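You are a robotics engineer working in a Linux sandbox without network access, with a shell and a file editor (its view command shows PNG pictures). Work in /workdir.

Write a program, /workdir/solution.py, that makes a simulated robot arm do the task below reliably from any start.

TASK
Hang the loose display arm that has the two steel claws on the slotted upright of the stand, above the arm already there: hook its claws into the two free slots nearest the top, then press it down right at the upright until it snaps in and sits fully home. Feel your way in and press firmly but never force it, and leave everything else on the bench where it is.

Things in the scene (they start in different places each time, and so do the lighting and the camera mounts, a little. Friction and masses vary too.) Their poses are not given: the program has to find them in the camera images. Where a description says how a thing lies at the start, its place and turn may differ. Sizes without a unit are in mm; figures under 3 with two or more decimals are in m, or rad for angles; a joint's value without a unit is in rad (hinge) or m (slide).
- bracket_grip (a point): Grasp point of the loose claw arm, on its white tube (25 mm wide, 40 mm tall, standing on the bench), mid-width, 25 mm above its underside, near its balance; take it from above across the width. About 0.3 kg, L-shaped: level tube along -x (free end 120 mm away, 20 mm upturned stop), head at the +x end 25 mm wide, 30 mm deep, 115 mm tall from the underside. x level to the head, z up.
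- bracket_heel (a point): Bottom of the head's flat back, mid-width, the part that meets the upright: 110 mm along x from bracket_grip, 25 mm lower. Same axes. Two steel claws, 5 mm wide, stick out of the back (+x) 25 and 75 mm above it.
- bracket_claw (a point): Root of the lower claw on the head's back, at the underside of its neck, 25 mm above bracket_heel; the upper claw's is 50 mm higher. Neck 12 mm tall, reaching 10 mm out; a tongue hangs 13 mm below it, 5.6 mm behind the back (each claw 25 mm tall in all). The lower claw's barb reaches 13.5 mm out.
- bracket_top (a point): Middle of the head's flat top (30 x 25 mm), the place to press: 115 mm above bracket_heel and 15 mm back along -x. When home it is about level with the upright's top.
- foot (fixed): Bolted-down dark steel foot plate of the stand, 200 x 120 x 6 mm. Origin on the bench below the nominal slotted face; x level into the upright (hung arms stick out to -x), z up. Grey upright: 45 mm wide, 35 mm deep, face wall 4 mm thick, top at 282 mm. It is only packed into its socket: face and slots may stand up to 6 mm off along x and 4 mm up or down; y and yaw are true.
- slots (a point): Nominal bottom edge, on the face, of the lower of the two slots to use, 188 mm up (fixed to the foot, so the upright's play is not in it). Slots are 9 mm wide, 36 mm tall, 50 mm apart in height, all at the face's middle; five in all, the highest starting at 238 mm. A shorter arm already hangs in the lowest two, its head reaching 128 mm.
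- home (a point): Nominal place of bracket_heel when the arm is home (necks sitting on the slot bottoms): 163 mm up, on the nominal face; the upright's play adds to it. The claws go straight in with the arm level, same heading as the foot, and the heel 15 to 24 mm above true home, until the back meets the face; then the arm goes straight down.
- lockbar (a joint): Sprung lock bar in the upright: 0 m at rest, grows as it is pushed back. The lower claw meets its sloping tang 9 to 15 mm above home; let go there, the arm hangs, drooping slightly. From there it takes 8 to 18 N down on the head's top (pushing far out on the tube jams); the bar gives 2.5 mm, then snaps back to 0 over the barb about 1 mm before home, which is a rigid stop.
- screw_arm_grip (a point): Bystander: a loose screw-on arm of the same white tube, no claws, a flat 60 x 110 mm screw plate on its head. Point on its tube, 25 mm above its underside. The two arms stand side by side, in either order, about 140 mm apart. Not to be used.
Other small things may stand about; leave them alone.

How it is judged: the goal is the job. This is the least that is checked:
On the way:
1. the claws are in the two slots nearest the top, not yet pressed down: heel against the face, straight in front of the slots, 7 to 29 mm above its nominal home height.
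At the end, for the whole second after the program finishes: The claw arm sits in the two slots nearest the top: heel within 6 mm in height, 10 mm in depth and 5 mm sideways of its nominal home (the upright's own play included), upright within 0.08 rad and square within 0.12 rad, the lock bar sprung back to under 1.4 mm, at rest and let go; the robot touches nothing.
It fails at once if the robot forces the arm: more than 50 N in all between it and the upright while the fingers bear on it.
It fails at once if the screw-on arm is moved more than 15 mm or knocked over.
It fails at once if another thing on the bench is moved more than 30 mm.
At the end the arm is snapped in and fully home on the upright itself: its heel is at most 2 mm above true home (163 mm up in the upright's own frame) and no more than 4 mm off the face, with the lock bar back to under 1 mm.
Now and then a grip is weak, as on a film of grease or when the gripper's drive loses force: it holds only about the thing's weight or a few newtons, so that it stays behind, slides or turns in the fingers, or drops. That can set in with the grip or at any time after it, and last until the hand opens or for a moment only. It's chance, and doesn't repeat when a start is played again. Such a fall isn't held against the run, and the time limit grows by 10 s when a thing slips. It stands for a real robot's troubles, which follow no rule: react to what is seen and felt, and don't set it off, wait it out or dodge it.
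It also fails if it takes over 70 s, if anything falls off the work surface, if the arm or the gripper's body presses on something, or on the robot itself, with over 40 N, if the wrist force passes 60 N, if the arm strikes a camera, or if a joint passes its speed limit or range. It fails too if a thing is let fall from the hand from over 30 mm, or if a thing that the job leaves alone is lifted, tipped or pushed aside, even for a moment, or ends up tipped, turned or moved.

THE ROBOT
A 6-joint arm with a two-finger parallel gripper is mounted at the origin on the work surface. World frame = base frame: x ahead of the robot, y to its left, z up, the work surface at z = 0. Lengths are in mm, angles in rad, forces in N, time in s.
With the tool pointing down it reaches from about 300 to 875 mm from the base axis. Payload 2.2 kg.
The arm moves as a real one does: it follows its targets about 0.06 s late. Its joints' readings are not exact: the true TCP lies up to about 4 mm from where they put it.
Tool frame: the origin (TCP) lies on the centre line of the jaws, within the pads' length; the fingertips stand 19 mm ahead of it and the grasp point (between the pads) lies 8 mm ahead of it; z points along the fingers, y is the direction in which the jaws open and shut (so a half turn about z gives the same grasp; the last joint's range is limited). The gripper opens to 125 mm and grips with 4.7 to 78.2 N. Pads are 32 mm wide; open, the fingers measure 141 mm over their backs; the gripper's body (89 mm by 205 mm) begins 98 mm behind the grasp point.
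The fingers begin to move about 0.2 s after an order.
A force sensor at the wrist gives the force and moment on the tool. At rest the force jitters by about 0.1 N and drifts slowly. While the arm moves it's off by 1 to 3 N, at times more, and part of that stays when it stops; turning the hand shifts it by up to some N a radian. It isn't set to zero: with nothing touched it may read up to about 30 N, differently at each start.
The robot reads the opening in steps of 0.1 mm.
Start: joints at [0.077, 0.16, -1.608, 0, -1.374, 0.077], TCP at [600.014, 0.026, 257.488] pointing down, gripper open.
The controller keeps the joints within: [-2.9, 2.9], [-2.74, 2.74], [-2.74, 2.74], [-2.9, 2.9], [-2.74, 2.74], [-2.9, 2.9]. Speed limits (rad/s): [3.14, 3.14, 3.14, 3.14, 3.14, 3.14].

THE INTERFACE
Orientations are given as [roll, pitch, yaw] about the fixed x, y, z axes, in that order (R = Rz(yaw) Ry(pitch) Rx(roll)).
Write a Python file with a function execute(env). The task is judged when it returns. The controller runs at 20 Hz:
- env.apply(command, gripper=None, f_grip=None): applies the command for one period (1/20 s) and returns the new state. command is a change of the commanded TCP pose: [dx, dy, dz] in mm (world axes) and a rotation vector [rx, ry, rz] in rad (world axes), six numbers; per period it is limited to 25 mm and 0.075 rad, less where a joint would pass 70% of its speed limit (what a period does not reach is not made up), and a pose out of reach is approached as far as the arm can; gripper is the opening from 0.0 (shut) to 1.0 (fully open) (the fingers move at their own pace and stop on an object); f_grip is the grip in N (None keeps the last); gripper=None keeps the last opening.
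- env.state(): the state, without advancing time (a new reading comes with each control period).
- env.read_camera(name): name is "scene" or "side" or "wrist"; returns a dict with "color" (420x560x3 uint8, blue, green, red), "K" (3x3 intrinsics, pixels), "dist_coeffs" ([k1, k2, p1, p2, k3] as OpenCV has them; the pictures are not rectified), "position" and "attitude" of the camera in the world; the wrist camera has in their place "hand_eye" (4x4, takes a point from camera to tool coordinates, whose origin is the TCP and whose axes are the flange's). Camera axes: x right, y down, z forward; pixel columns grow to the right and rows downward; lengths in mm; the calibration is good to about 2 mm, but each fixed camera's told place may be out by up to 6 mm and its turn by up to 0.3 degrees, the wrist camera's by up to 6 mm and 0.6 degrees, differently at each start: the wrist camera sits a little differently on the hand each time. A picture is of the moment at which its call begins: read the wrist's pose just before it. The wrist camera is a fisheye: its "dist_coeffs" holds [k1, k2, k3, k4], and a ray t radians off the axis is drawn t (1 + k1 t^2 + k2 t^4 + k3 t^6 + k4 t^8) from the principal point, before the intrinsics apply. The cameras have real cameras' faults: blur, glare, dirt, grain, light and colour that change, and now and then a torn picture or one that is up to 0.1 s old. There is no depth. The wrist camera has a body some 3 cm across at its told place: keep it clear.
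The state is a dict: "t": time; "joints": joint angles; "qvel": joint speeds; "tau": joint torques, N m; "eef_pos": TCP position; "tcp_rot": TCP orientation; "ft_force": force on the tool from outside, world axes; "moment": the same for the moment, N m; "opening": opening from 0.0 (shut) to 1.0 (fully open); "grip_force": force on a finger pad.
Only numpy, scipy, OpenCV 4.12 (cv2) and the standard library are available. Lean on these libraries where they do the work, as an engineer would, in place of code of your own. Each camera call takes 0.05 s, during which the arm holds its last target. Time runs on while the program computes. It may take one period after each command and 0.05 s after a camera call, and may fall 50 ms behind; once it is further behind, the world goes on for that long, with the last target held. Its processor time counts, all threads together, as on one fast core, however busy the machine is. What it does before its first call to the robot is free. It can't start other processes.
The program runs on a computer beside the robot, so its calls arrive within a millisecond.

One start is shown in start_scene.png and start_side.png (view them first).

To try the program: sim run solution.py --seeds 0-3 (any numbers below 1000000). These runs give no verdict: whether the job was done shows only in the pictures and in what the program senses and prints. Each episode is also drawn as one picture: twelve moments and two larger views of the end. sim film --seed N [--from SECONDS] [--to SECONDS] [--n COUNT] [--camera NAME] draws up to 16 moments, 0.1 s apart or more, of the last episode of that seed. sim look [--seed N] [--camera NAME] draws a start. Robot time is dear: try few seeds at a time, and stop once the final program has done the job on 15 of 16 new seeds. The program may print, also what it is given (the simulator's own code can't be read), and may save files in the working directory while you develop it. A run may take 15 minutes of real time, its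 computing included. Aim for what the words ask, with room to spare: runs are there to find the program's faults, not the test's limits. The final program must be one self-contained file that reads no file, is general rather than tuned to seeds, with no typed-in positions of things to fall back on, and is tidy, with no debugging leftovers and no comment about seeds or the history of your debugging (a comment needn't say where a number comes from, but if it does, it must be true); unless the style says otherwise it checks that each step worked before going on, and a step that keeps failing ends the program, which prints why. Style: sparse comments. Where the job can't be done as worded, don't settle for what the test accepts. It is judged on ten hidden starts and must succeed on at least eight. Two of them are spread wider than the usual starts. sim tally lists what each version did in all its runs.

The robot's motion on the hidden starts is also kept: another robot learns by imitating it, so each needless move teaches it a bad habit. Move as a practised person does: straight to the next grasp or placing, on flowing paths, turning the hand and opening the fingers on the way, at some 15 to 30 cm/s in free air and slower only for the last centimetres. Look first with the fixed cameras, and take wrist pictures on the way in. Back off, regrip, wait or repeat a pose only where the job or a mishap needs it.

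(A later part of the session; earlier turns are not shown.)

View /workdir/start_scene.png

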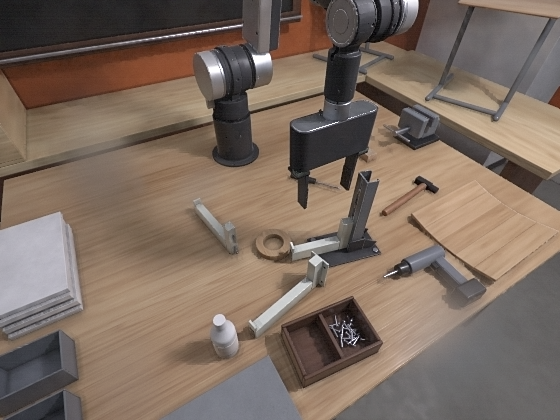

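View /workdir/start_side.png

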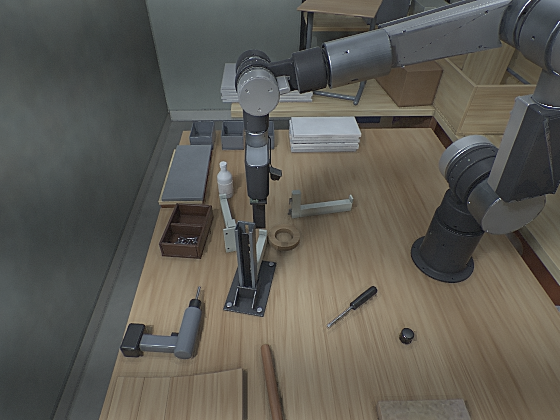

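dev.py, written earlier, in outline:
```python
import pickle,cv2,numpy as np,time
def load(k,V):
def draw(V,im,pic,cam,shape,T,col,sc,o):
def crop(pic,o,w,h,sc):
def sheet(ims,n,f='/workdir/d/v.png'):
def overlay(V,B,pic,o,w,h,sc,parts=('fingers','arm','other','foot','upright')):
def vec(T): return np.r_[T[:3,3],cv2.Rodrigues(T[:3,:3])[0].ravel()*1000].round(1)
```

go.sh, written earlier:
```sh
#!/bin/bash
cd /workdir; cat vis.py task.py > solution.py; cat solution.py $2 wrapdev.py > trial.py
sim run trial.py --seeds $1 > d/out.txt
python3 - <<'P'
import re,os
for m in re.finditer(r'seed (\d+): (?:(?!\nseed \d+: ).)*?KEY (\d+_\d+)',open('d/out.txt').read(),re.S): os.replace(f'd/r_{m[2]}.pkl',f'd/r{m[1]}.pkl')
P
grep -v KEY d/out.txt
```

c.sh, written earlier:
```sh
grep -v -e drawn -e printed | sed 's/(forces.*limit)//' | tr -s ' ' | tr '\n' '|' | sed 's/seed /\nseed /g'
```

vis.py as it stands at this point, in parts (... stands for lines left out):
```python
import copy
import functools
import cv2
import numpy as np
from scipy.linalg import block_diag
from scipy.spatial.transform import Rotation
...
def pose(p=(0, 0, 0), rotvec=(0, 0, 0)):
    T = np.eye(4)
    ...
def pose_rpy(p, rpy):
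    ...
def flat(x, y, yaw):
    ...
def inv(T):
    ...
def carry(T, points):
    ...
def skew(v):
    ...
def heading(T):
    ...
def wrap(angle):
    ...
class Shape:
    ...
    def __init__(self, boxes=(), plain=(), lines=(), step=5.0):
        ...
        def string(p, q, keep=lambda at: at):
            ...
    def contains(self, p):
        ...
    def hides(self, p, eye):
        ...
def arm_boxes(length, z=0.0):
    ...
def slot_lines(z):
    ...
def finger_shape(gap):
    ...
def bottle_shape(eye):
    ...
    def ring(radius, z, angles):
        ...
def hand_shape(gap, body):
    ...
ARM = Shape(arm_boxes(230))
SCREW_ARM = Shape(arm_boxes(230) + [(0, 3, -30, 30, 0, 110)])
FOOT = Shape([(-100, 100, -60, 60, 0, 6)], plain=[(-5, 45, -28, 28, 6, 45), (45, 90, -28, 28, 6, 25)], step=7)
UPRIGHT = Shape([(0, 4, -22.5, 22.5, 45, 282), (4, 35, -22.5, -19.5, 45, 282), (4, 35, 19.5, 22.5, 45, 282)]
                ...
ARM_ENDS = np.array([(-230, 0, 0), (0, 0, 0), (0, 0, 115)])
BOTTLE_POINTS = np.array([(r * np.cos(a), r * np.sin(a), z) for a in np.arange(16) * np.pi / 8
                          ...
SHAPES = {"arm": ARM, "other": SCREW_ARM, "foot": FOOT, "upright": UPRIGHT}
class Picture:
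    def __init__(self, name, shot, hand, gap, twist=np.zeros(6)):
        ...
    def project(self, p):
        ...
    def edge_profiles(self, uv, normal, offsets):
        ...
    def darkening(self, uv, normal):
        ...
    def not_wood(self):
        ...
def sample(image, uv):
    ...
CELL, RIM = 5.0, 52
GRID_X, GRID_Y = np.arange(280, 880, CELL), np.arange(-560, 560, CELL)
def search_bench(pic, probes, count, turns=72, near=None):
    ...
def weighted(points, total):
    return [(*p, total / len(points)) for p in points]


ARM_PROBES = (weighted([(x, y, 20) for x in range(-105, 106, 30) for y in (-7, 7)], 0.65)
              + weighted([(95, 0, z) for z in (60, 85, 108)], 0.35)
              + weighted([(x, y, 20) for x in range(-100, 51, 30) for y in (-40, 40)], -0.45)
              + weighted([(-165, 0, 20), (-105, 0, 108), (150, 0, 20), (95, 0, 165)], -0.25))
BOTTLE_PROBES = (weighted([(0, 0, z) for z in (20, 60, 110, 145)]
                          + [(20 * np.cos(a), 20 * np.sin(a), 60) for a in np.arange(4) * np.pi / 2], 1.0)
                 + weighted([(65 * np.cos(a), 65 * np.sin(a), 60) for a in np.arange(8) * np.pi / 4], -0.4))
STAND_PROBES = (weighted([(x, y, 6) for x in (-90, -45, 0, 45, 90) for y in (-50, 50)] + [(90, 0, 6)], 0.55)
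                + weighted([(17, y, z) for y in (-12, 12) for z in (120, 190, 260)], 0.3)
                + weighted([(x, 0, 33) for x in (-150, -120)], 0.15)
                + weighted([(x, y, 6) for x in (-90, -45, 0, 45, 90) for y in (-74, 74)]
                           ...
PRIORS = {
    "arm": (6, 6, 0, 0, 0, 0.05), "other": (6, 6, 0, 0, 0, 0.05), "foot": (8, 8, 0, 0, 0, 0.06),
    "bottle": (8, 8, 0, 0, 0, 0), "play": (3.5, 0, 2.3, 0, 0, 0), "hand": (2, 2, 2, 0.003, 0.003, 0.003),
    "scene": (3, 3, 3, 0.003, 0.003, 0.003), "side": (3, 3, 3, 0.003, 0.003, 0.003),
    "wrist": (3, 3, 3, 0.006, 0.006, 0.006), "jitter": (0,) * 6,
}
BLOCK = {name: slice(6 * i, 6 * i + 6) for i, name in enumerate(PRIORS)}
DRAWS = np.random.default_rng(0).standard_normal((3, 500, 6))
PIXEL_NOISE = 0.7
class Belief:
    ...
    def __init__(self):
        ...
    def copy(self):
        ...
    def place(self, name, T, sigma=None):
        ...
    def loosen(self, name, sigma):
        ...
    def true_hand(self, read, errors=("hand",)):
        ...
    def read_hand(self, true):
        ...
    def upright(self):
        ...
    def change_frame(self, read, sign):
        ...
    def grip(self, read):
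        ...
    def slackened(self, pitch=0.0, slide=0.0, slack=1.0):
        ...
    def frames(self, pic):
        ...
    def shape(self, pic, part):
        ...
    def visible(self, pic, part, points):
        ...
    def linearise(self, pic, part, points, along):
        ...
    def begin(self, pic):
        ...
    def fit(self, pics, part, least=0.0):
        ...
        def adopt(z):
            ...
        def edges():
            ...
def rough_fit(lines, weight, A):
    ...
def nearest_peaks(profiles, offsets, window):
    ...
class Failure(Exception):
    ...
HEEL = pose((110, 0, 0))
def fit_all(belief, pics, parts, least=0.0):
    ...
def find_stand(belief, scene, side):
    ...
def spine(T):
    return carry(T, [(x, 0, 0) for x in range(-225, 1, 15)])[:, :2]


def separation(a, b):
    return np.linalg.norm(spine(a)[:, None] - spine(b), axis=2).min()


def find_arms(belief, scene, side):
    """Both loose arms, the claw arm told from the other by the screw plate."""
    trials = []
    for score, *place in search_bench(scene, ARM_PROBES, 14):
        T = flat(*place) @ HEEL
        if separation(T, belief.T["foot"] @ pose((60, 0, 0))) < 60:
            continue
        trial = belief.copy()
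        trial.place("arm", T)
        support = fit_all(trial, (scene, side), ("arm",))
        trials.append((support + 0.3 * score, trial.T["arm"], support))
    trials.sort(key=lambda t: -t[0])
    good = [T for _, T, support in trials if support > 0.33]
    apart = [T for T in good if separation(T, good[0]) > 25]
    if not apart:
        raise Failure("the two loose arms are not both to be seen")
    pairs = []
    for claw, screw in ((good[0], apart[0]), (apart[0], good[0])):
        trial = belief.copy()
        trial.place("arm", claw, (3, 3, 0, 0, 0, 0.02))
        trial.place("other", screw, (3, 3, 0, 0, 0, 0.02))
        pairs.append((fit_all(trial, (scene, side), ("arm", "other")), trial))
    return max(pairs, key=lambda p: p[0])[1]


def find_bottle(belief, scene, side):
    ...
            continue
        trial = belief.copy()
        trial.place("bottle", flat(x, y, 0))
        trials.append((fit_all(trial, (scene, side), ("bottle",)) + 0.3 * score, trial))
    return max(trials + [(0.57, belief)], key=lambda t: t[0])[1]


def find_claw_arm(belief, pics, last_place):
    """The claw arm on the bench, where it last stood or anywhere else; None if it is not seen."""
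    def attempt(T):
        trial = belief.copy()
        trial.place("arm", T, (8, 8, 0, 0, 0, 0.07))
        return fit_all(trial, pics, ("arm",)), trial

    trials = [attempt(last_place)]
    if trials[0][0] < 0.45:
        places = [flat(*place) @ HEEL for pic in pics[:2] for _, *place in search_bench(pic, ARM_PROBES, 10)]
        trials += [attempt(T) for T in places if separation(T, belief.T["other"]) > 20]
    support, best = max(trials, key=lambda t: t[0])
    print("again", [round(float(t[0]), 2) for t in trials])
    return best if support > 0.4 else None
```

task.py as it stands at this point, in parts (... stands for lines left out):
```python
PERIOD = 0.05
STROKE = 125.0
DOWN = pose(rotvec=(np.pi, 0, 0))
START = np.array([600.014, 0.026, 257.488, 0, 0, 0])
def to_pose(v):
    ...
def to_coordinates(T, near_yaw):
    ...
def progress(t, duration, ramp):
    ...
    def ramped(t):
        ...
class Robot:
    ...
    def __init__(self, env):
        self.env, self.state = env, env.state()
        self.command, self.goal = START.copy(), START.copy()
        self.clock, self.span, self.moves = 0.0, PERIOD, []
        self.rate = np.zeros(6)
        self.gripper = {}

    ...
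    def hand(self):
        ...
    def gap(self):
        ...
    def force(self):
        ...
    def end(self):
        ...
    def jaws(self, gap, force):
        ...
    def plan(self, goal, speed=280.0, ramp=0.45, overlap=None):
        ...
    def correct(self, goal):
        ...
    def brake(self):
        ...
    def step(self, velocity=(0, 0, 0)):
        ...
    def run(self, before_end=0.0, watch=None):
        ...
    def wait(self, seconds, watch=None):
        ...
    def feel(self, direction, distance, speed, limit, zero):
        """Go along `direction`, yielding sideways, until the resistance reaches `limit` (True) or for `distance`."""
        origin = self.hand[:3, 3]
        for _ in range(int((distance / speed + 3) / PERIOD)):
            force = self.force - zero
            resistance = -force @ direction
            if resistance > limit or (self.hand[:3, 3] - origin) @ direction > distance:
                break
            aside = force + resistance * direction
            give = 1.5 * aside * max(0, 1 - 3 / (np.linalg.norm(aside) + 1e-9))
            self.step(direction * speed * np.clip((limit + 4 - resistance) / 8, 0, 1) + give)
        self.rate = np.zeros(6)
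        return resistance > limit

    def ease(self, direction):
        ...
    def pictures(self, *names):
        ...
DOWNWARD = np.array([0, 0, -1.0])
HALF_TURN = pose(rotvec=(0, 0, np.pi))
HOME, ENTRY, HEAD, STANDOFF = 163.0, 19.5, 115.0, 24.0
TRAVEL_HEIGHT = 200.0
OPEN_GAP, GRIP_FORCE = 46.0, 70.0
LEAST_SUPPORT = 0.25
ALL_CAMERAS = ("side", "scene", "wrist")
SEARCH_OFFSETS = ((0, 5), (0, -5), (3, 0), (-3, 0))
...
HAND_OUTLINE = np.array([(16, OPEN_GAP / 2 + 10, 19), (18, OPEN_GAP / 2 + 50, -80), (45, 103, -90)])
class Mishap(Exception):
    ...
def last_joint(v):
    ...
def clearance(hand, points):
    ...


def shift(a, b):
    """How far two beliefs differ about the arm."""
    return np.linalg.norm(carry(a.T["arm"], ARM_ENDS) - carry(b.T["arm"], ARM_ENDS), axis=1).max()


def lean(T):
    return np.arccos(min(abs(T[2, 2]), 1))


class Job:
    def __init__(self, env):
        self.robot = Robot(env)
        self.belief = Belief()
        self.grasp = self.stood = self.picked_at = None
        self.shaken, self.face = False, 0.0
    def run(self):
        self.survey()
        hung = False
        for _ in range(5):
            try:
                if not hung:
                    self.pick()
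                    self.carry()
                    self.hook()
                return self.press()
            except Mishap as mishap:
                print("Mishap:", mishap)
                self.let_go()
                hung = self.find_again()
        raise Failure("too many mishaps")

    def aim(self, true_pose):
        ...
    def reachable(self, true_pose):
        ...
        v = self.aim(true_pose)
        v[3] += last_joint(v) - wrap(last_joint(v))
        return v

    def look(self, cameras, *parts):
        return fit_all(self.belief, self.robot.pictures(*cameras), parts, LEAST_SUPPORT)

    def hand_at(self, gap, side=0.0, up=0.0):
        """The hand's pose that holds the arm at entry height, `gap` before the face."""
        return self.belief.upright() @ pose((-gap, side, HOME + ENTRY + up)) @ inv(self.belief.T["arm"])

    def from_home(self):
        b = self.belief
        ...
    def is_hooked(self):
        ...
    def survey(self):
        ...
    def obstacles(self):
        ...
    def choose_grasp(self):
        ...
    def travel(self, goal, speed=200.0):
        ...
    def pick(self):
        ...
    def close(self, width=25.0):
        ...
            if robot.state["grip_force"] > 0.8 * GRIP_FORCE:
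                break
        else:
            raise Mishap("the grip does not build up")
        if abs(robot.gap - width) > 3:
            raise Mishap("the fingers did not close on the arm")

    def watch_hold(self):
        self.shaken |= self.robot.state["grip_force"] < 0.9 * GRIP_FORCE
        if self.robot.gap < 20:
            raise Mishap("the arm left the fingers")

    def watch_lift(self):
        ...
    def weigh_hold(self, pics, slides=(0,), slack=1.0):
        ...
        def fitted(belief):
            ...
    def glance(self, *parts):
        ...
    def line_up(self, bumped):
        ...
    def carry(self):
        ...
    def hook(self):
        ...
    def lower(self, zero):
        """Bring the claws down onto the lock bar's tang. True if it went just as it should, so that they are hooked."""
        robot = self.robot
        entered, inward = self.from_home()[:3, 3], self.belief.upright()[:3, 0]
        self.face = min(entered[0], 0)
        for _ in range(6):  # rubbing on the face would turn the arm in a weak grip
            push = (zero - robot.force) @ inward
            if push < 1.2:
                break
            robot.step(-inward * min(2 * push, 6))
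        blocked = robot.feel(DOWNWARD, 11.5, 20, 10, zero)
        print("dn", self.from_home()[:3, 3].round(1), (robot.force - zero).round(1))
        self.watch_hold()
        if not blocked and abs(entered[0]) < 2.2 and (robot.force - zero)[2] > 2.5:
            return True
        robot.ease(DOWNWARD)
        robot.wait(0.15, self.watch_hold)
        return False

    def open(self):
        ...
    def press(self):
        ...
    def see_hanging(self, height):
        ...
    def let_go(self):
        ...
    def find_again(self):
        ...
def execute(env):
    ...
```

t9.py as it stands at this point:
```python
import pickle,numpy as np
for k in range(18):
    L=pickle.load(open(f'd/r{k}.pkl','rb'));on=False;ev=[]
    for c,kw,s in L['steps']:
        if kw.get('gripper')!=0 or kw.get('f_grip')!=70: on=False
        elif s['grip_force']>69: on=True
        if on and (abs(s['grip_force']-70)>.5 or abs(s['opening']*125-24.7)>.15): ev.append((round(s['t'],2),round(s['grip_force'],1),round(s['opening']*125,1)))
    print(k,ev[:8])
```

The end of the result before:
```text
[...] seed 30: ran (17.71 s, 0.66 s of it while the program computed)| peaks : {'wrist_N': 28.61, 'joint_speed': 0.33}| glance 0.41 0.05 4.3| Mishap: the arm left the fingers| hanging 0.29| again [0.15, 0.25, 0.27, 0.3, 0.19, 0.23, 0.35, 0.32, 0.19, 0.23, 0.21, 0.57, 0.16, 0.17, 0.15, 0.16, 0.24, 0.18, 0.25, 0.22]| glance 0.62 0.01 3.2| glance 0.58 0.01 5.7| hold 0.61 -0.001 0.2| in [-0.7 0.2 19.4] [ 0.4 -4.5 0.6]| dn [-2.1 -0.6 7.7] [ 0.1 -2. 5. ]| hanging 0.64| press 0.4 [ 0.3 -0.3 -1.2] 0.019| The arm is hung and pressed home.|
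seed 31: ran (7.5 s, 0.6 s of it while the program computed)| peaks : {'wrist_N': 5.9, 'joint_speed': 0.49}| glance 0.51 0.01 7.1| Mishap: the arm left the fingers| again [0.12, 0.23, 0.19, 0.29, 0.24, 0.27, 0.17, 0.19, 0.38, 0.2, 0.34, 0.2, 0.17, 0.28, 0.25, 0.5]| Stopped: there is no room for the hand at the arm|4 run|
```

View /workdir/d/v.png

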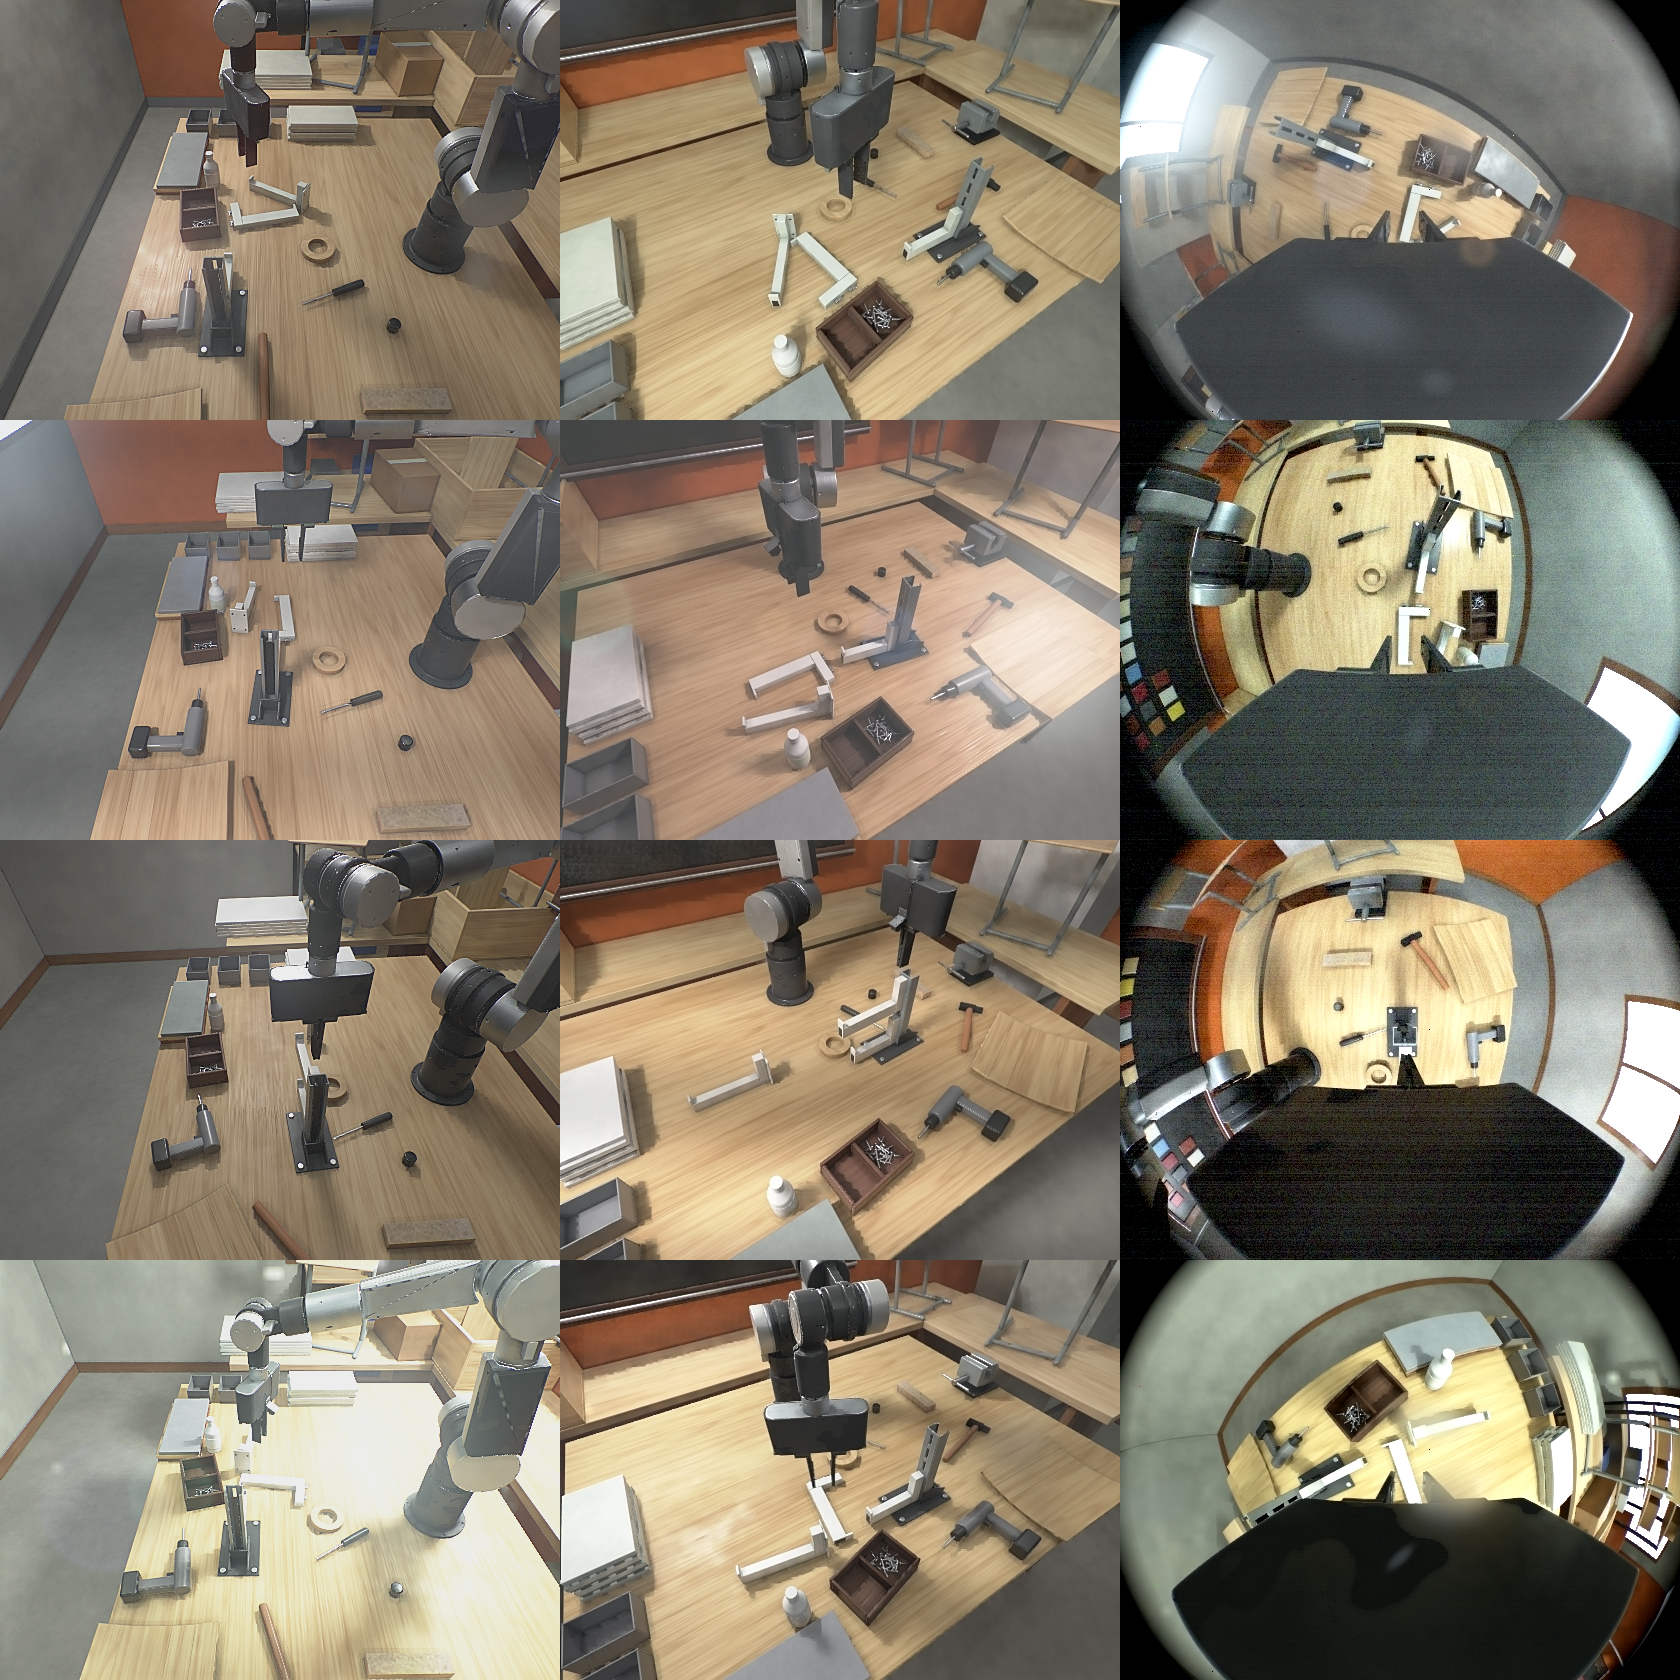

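```bash
cd /workdir; python3 - <<'E'
s=open('vis.py').read()
def rep(a,b,new):
    global s
    i=s.index(a);j=s.index(b,i) if b else len(s);s=s[:i]+new+s[j:]
s=s.replace("BOTTLE_PROBES =",'''LYING_PROBES = {side: weighted([(x, side * y, 12) for x in range(-105, 106, 30) for y in (10, 30)], 0.65)
                + weighted([(95, side * y, 12) for y in (60, 85, 105)], 0.35)
                + weighted([(x, side * y, 12) for x in range(-100, 51, 30) for y in (-22, 62)], -0.45)
                + weighted([(-150, side * 20, 12), (145, side * 20, 12), (95, side * 140, 12)], -0.25)
                for side in (-1, 1)}
BOTTLE_PROBES =''')
s=s.replace('''def find_arms(''','''def on_stand(belief, T):
    return separation(T, belief.T["foot"] @ pose((45, 0, 0))) < 22


def find_arms(''').replace('''if separation(T, belief.T["foot"] @ pose((60, 0, 0))) < 60:''','if on_stand(belief, T):')
rep("def find_claw_arm",None,'''def find_claw_arm(belief, pics, last_place):
    """The claw arm where it last stood, or else standing or lying anywhere on the bench; None if it is not seen."""
    def attempt(T):
        trial = belief.copy()
        trial.place("arm", T, (8, 8, 0, 0, 0, 0.07) if lean(T) < 1 else (8, 0, 8, 0, 0.07, 0))
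        return fit_all(trial, pics, ("arm",)), trial

    trials = [attempt(last_place)]
    if trials[0][0] < 0.45:
        postures = [(ARM_PROBES, HEEL)] + [(probes, pose((110, 0, 12.5), (-side * np.pi / 2, 0, 0)))
                                           for side, probes in LYING_PROBES.items()]
        places = [flat(*place) @ heel for probes, heel in postures for pic in pics if pic.name != "wrist"
                  for _, *place in search_bench(pic, probes, 8, near=last_place[:3, 3], radius=600)]
        trials += [attempt(T) for T in places if separation(T, belief.T["other"]) > 15 and not on_stand(belief, T)]
    support, best = max(trials, key=lambda t: t[0])
    print("again", sorted([round(float(t[0]), 2) for t in trials])[::-1][:6], best.T["arm"][:3, 3].round(), round(lean(best.T["arm"]), 1))
    return best if support > 0.4 else None
''')
s=s.replace(", near=last_place[:3, 3], radius=600","")
s=s.replace("def wrap(",'''def lean(T):
    return np.arccos(min(abs(T[2, 2]), 1))


def wrap(''')
open('vis.py','w').write(s)

s=open('task.py').read()
rep("def lean(T)","class Job","")
s=s.replace('''                if not hung:
''','''                if not hung:
                    if lean(self.belief.T["arm"]) > 1:
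                        self.stand_up()
''')
rep("    def pick(","    def watch_hold",'''    def reach(self, grasp, force, width):
        """Go down to a grasp, given in the arm's axes, steering by the wrist camera, and close on `width`."""
        robot = self.robot
        robot.jaws(OPEN_GAP, force)
        self.travel(self.reachable(self.belief.T["arm"] @ grasp))
        for before_end, parts in ((1.0, ("fingers", "arm", "other")), (0.5, ("arm", "other"))):
            robot.run(before_end)
            fit_all(self.belief, robot.pictures("wrist"), parts, LEAST_SUPPORT)
            robot.correct(self.aim(self.belief.T["arm"] @ grasp))
        robot.run(0.1)
        self.stood, self.picked_at = self.belief.T["arm"], robot.goal.copy()
        robot.jaws(0, force)
        for _ in range(25):
            robot.step()
            if robot.state["grip_force"] > 0.92 * force and abs(robot.gap - width) < 3:
                return
        raise Mishap("the fingers did not close firmly on the arm")

    def pick(self):
        self.choose_grasp()
        self.reach(self.grasp, GRIP_FORCE, 25)
        self.belief.grip(self.robot.hand)
        self.shaken = False

    def stand_up(self):
        """Pinch the lying arm lightly at the tip of its head and swing it up about the tube's edge."""
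        robot, arm = self.robot, self.belief.T["arm"]
        side = -np.sign(arm[2, 1])
        edge = pose((0, side * 12.5, 0))
        quarter = pose(rotvec=(side * np.pi / 2, 0, 0))
        pinch = pose((-15, -side * 11.5, 108)) @ inv(quarter) @ flat(0, 0, np.pi / 2) @ DOWN
        options = [(self.reachable(arm @ grasp), grasp) for grasp in (pinch, pinch @ HALF_TURN)]
        _, pinch = min(options, key=lambda o: abs(o[0][3] - robot.goal[3]) + 9 * (abs(last_joint(o[0])) > 2.6))

        def swung(share):
            return self.belief.T["arm"] @ edge @ pose(rotvec=(share * side * np.pi / 2, 0, 0)) @ inv(edge)

        def swing(share):
            pads = (-15, -side * 2.5, 104)
            return carry(swung(share), pads) - carry(swung(0), pads) - (0, 0, 2 * share)

        obstacles = self.obstacles()
        if min(clearance(pose(swing(share)) @ arm @ pinch, obstacles) for share in np.linspace(0, 1, 6)) < 3:
            raise Failure("there is no room to stand the fallen arm up")
        self.reach(pinch, 7, 30)
        start = robot.goal.copy()
        for t in np.arange(1, 31) * PERIOD:
            robot.step((start[:3] + swing(progress(t, 1.5, 0.45)) - robot.goal[:3]) / PERIOD)
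        self.stood = swung(1)
        self.open()
        self.find_again()
        if lean(self.belief.T["arm"]) > 1:
            raise Mishap("the arm fell back on its side")

''')
s=s.replace("@ inv(quarter) @","@ quarter @")
rep("    def look(","    def hand_at","")
s=s.replace('''        for _ in range(6):  # rubbing''','''        touching = robot.goal.copy()
        for _ in range(6):  # rubbing''').replace('''        blocked = robot.feel(''','''        robot.plan(touching - np.r_[0.45 * inward, 0, 0, 0], ramp=0.2)
        blocked = robot.feel(''')
s=s.replace("        self.rate = np.zeros(6)\n        return resist","        self.rate = np.zeros(6)\n        return resist")
open('task.py','w').write(s)
E
./go.sh 28,29,31,32 drop.py | sh c.sh
```

```text

seed 28: ran (45.6 s, 2.8 s of it while the program computed)| peaks : {'wrist_N': 25.41, 'joint_speed': 0.47}| glance 0.58 0.01 2.5| Mishap: the arm left the fingers| again [0.36, 0.34, 0.33, 0.33, 0.31, 0.31] [607. 138. 12.] 1.6| again [0.64, 0.52, 0.51, 0.31, 0.29, 0.26] [662. -92. 12.] 1.6| again [0.45, 0.43, 0.4, 0.28, 0.28, 0.26] [656. -70. 0.] 0.0| glance 0.66 0.01 2.8| glance 0.47 0.02 4.1| hold 0.49 0.002 1.0| in [-6.2 0. 19.3] [-0.1 -4.3 1.3]| hold 0.51 0.000 1.5| in [-15.4 0.1 24.8] [-0.2 -5.6 0.4]| hold 0.50 0.000 1.0| in [-5.4 -0.1 14.2] [-0.5 -6.1 0.6]| hold 0.51 0.001 1.1| in [-18.3 2.4 19.6] [ 0.3 -5.2 0.6]| hold 0.51 0.001 0.3| in [-5.1 -2.7 19.3] [-1.3 -4.8 0.6]| hold 0.50 -0.000 0.3| Mishap: the claws do not hook in| again [0.58] [656. -66. -0.] 0.0| glance 0.62 0.00 2.4| glance 0.46 0.00 3.9| hold 0.50 0.004 1.4| in [-2.1 -0.2 19.3] [-0.4 -4. 1. ]| dn [-3.2 -0.7 7.6] [-0.6 -4.2 4.7]| hanging 0.59| press 2.4 [-1.5 -0.4 -0.1] 0.025| The arm is hung and pressed home.|
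seed 29: ran (9.38 s, 1.13 s of it while the program computed)| peaks : {'wrist_N': 7.34, 'joint_speed': 0.57}| glance 0.61 0.01 2.1| glance 0.57 0.13 8.3| hold 0.21 0.051 73.9| Mishap: the arm has turned far in the fingers| hanging 0.30| again [0.4, 0.36, 0.34, 0.32, 0.3, 0.3] [518. 212. 12.] 1.6| Stopped: there is no room to stand the fallen arm up|
seed 31: ran (24.25 s, 0.95 s of it while the program computed)| peaks : {'wrist_N': 26.15, 'joint_speed': 0.49}| glance 0.51 0.01 1.1| Mishap: the arm left the fingers| again [0.61, 0.6, 0.59, 0.52, 0.51, 0.44] [ 415. -156. 12.] 1.6| again [0.5] [ 412. -173. -0.] 0.0| glance 0.51 0.01 8.6| glance 0.52 0.05 14.7| hold 0.56 0.016 2.5| in [ 1.2 0.5 18.8] [ 0.3 -3.5 0.5]| dn [-0.1 -0.7 6.6] [-0.1 -4.5 5.4]| hanging 0.63| press -1.7 [ 0.8 0. -0.9] 0.028| The arm is hung and pressed home.|
seed 32: ran (24.17 s, 1.07 s of it while the program computed)| peaks : {'wrist_N': 28.75, 'joint_speed': 0.48}| glance 0.54 0.01 2.0| Mishap: the arm left the fingers| hanging 0.27| again [0.64, 0.64, 0.48, 0.46, 0.46, 0.45] [456. -94. 12.] 1.6| again [0.55] [447. -95. -0.] 0.0| glance 0.64 0.00 0.2| glance 0.65 0.02 2.5| hold 0.60 0.004 0.4| in [-0.3 0.1 19.4] [-0.4 -4.1 1.3]| dn [-1.6 -0.5 7.2] [-0.3 -4.2 4.4]| hanging 0.57| press -1.5 [-0.3 -0.5 -0.7] 0.021| The arm is hung and pressed home.|4 run|
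```

```bash
cd /workdir; cat > show2.py <<'E'
import sys,solution as V
from dev import *
k=sys.argv[1];L=pickle.load(open(f'd/r{k}.pkl','rb'));ims=[];a,b=map(float,sys.argv[2:4])
def pic(i):
    n,t,c,h,g,tw=L['pics'][i];return V.Picture(n,c,h,g,tw)
first={}
for l in L['looks']:
    if a<=L['pics'][l[1]][1]<=b and (l[1] not in first or first[l[1]][2]!=('arm',)): first[l[1]]=l
for n,i,parts,r,T,known,held,P in first.values():
    B=V.Belief();B.T,B.known,B.held,B.P=T,known,held,P;p=pic(i)
    print(n,round(L['pics'][i][1],2),parts,round(r,2),*[(a,vec(T[a]).tolist()) for a in ('arm','hand','foot','wrist')],vec(T['play'])[[0,2]])
    im=overlay(V,B,p,(220,80),125,160,4) if n=='wrist' else around(V,B,p,'arm',(-50,0,30),125,160,4)
    cv2.putText(im,'%.1f %.2f'%(L['pics'][i][1],r),(5,20),0,.7,(255,0,0),2);ims.append(im)
sheet(ims[:12],4)
E
python3 show2.py 28 0 18.5 | cut -c1-250; python3 show2.py 28 10 18.5 >/dev/null;  sim film --seed 29 --from 5 --to 9 --n 8
```

View /workdir/d/v.png

```text
wrist 0.1 ('fingers', 'foot') 0.61 ('arm', [461.7, -456.6, 0.0, -0.0, -0.0, -1739.2]) ('hand', [0.7, 2.4, 0.6, 1.5, -0.5, 0.3]) ('foot', [668.5, 249.0, 0.0, -0.0, 0.0, 1559.1]) ('wrist', [2.8, 3.3, -0.4, -1.1, -2.7, -3.3]) [0.4 2.4]
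wrist 2.12 ('fingers', 'arm', 'other') 0.45 ('arm', [461.9, -456.8, 0.0, -0.0, 0.0, -1738.5]) ('hand', [0.3, 2.6, 0.9, 1.2, -0.7, -0.2]) ('foot', [668.6, 249.0, 0.0, -0.0, 0.0, 1559.2]) ('wrist', [3.1, 3.5, -0.7, -1.1, -3.3, -2.3]) [0.3 2.4]
wrist 2.62 ('arm', 'other') 0.48 ('arm', [461.9, -457.0, 0.0, 0.0, 0.0, -1738.8]) ('hand', [-0.1, 2.9, 1.1, 0.1, -1.4, -0.1]) ('foot', [668.7, 249.1, 0.0, -0.0, 0.0, 1559.3]) ('wrist', [3.3, 3.7, -0.7, -0.1, -4.3, -2.5]) [0.3 2.5]
wrist 4.28 ('arm',) 0.58 ('arm', [109.8, -0.1, 38.9, 3140.8, 1.8, 0.8]) ('hand', [0.2, 2.8, 3.3, -0.7, -1.2, 0.5]) ('foot', [668.8, 249.2, 0.0, -0.0, 0.0, 1558.9]) ('wrist', [3.8, 3.8, -1.8, -0.5, -4.6, -0.7]) [0.3 2.5]
wrist 10.38 ('fingers', 'arm', 'other') 0.42 ('arm', [661.5, -91.8, 12.5, 1564.8, 160.5, 160.5]) ('hand', [2.4, 1.8, 1.7, 0.9, -3.2, 0.1]) ('foot', [668.8, 249.4, 0.0, 0.0, 0.0, 1559.5]) ('wrist', [3.5, 3.8, -0.9, -0.7, -4.3, -2.4]) [0.2 2.5]
wrist 10.88 ('arm', 'other') 0.4 ('arm', [661.5, -91.9, 12.5, 1564.8, 160.8, 160.8]) ('hand', [1.6, 2.3, 1.7, 0.4, -5.0, -0.1]) ('foot', [668.8, 249.3, 0.0, 0.0, 0.0, 1559.5]) ('wrist', [3.3, 3.6, -1.0, -1.5, -3.6, -2.3]) [0.3 2.5]
wrist 15.97 ('fingers', 'arm', 'other') 0.45 ('arm', [656.5, -70.7, -0.0, -0.0, 0.0, 207.2]) ('hand', [1.2, -1.9, -0.4, -3.1, -5.2, -3.8]) ('foot', [669.2, 248.7, 0.0, 0.0, 0.0, 1558.0]) ('wrist', [3.3, 3.6, -1.0, -0.4, -2.5, 0.2]) [0.2 2.4]
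wrist 16.47 ('arm', 'other') 0.41 ('arm', [656.7, -70.8, -0.0, -0.0, 0.0, 205.7]) ('hand', [0.7, -2.7, -0.4, -2.4, -6.5, -3.8]) ('foot', [669.3, 248.8, 0.0, 0.0, 0.0, 1557.9]) ('wrist', [3.3, 3.7, -0.9, 0.1, -2.6, 0.4]) [0.2 2.4]
wrist 18.12 ('arm',) 0.66 ('arm', [164.7, 0.1, 39.6, -3141.2, 3.9, -3.7]) ('hand', [0.5, -2.9, 0.9, -1.9, -8.0, -4.6]) ('foot', [669.3, 248.9, 0.0, 0.0, 0.0, 1558.0]) ('wrist', [3.1, 3.8, -1.1, 0.4, -2.0, -0.4]) [0.2 2.4]
picture: /workdir/pics/part_3_29.png
```

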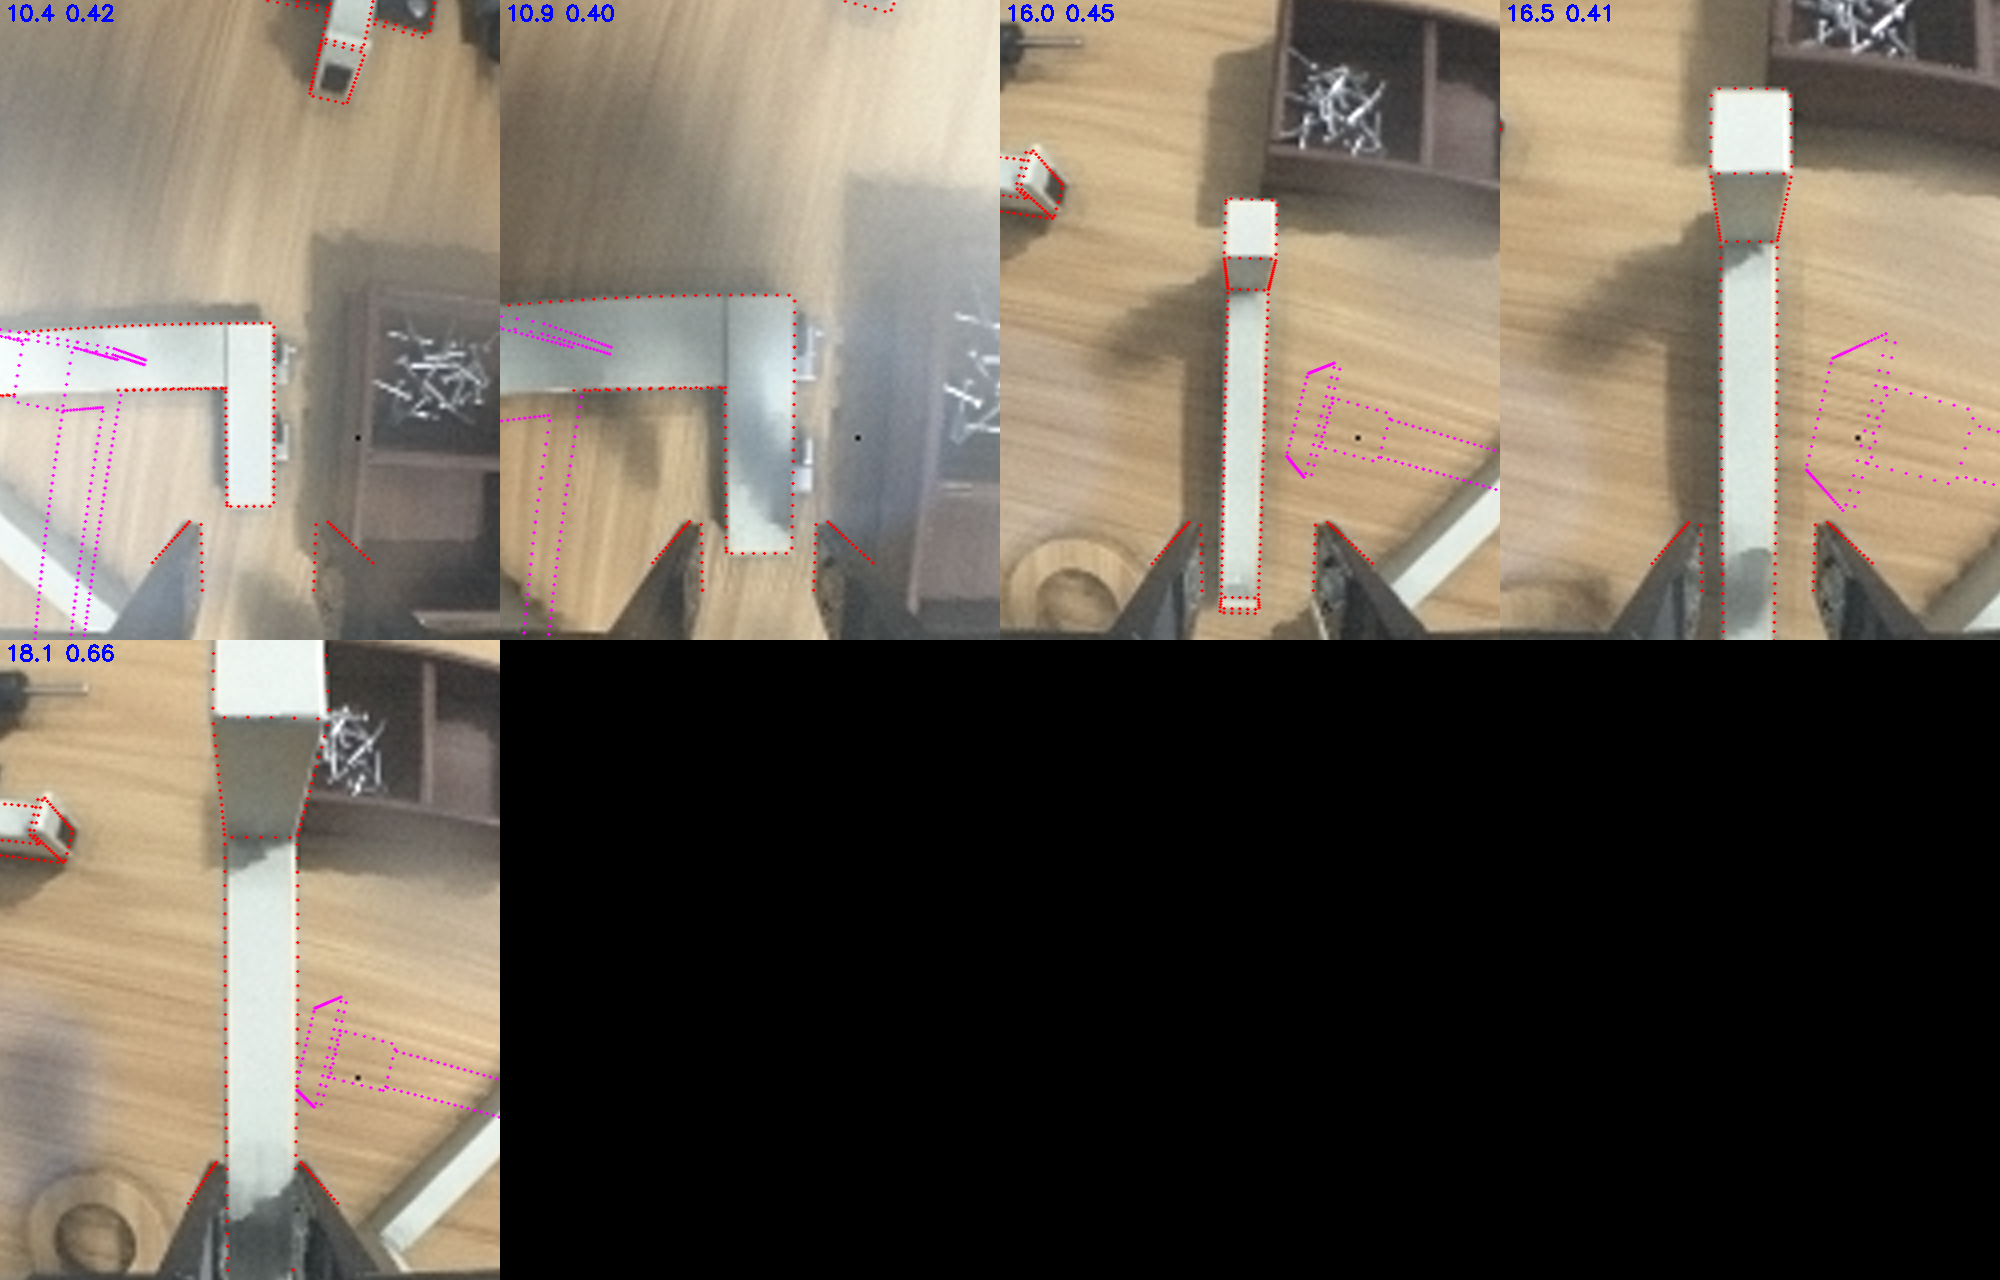

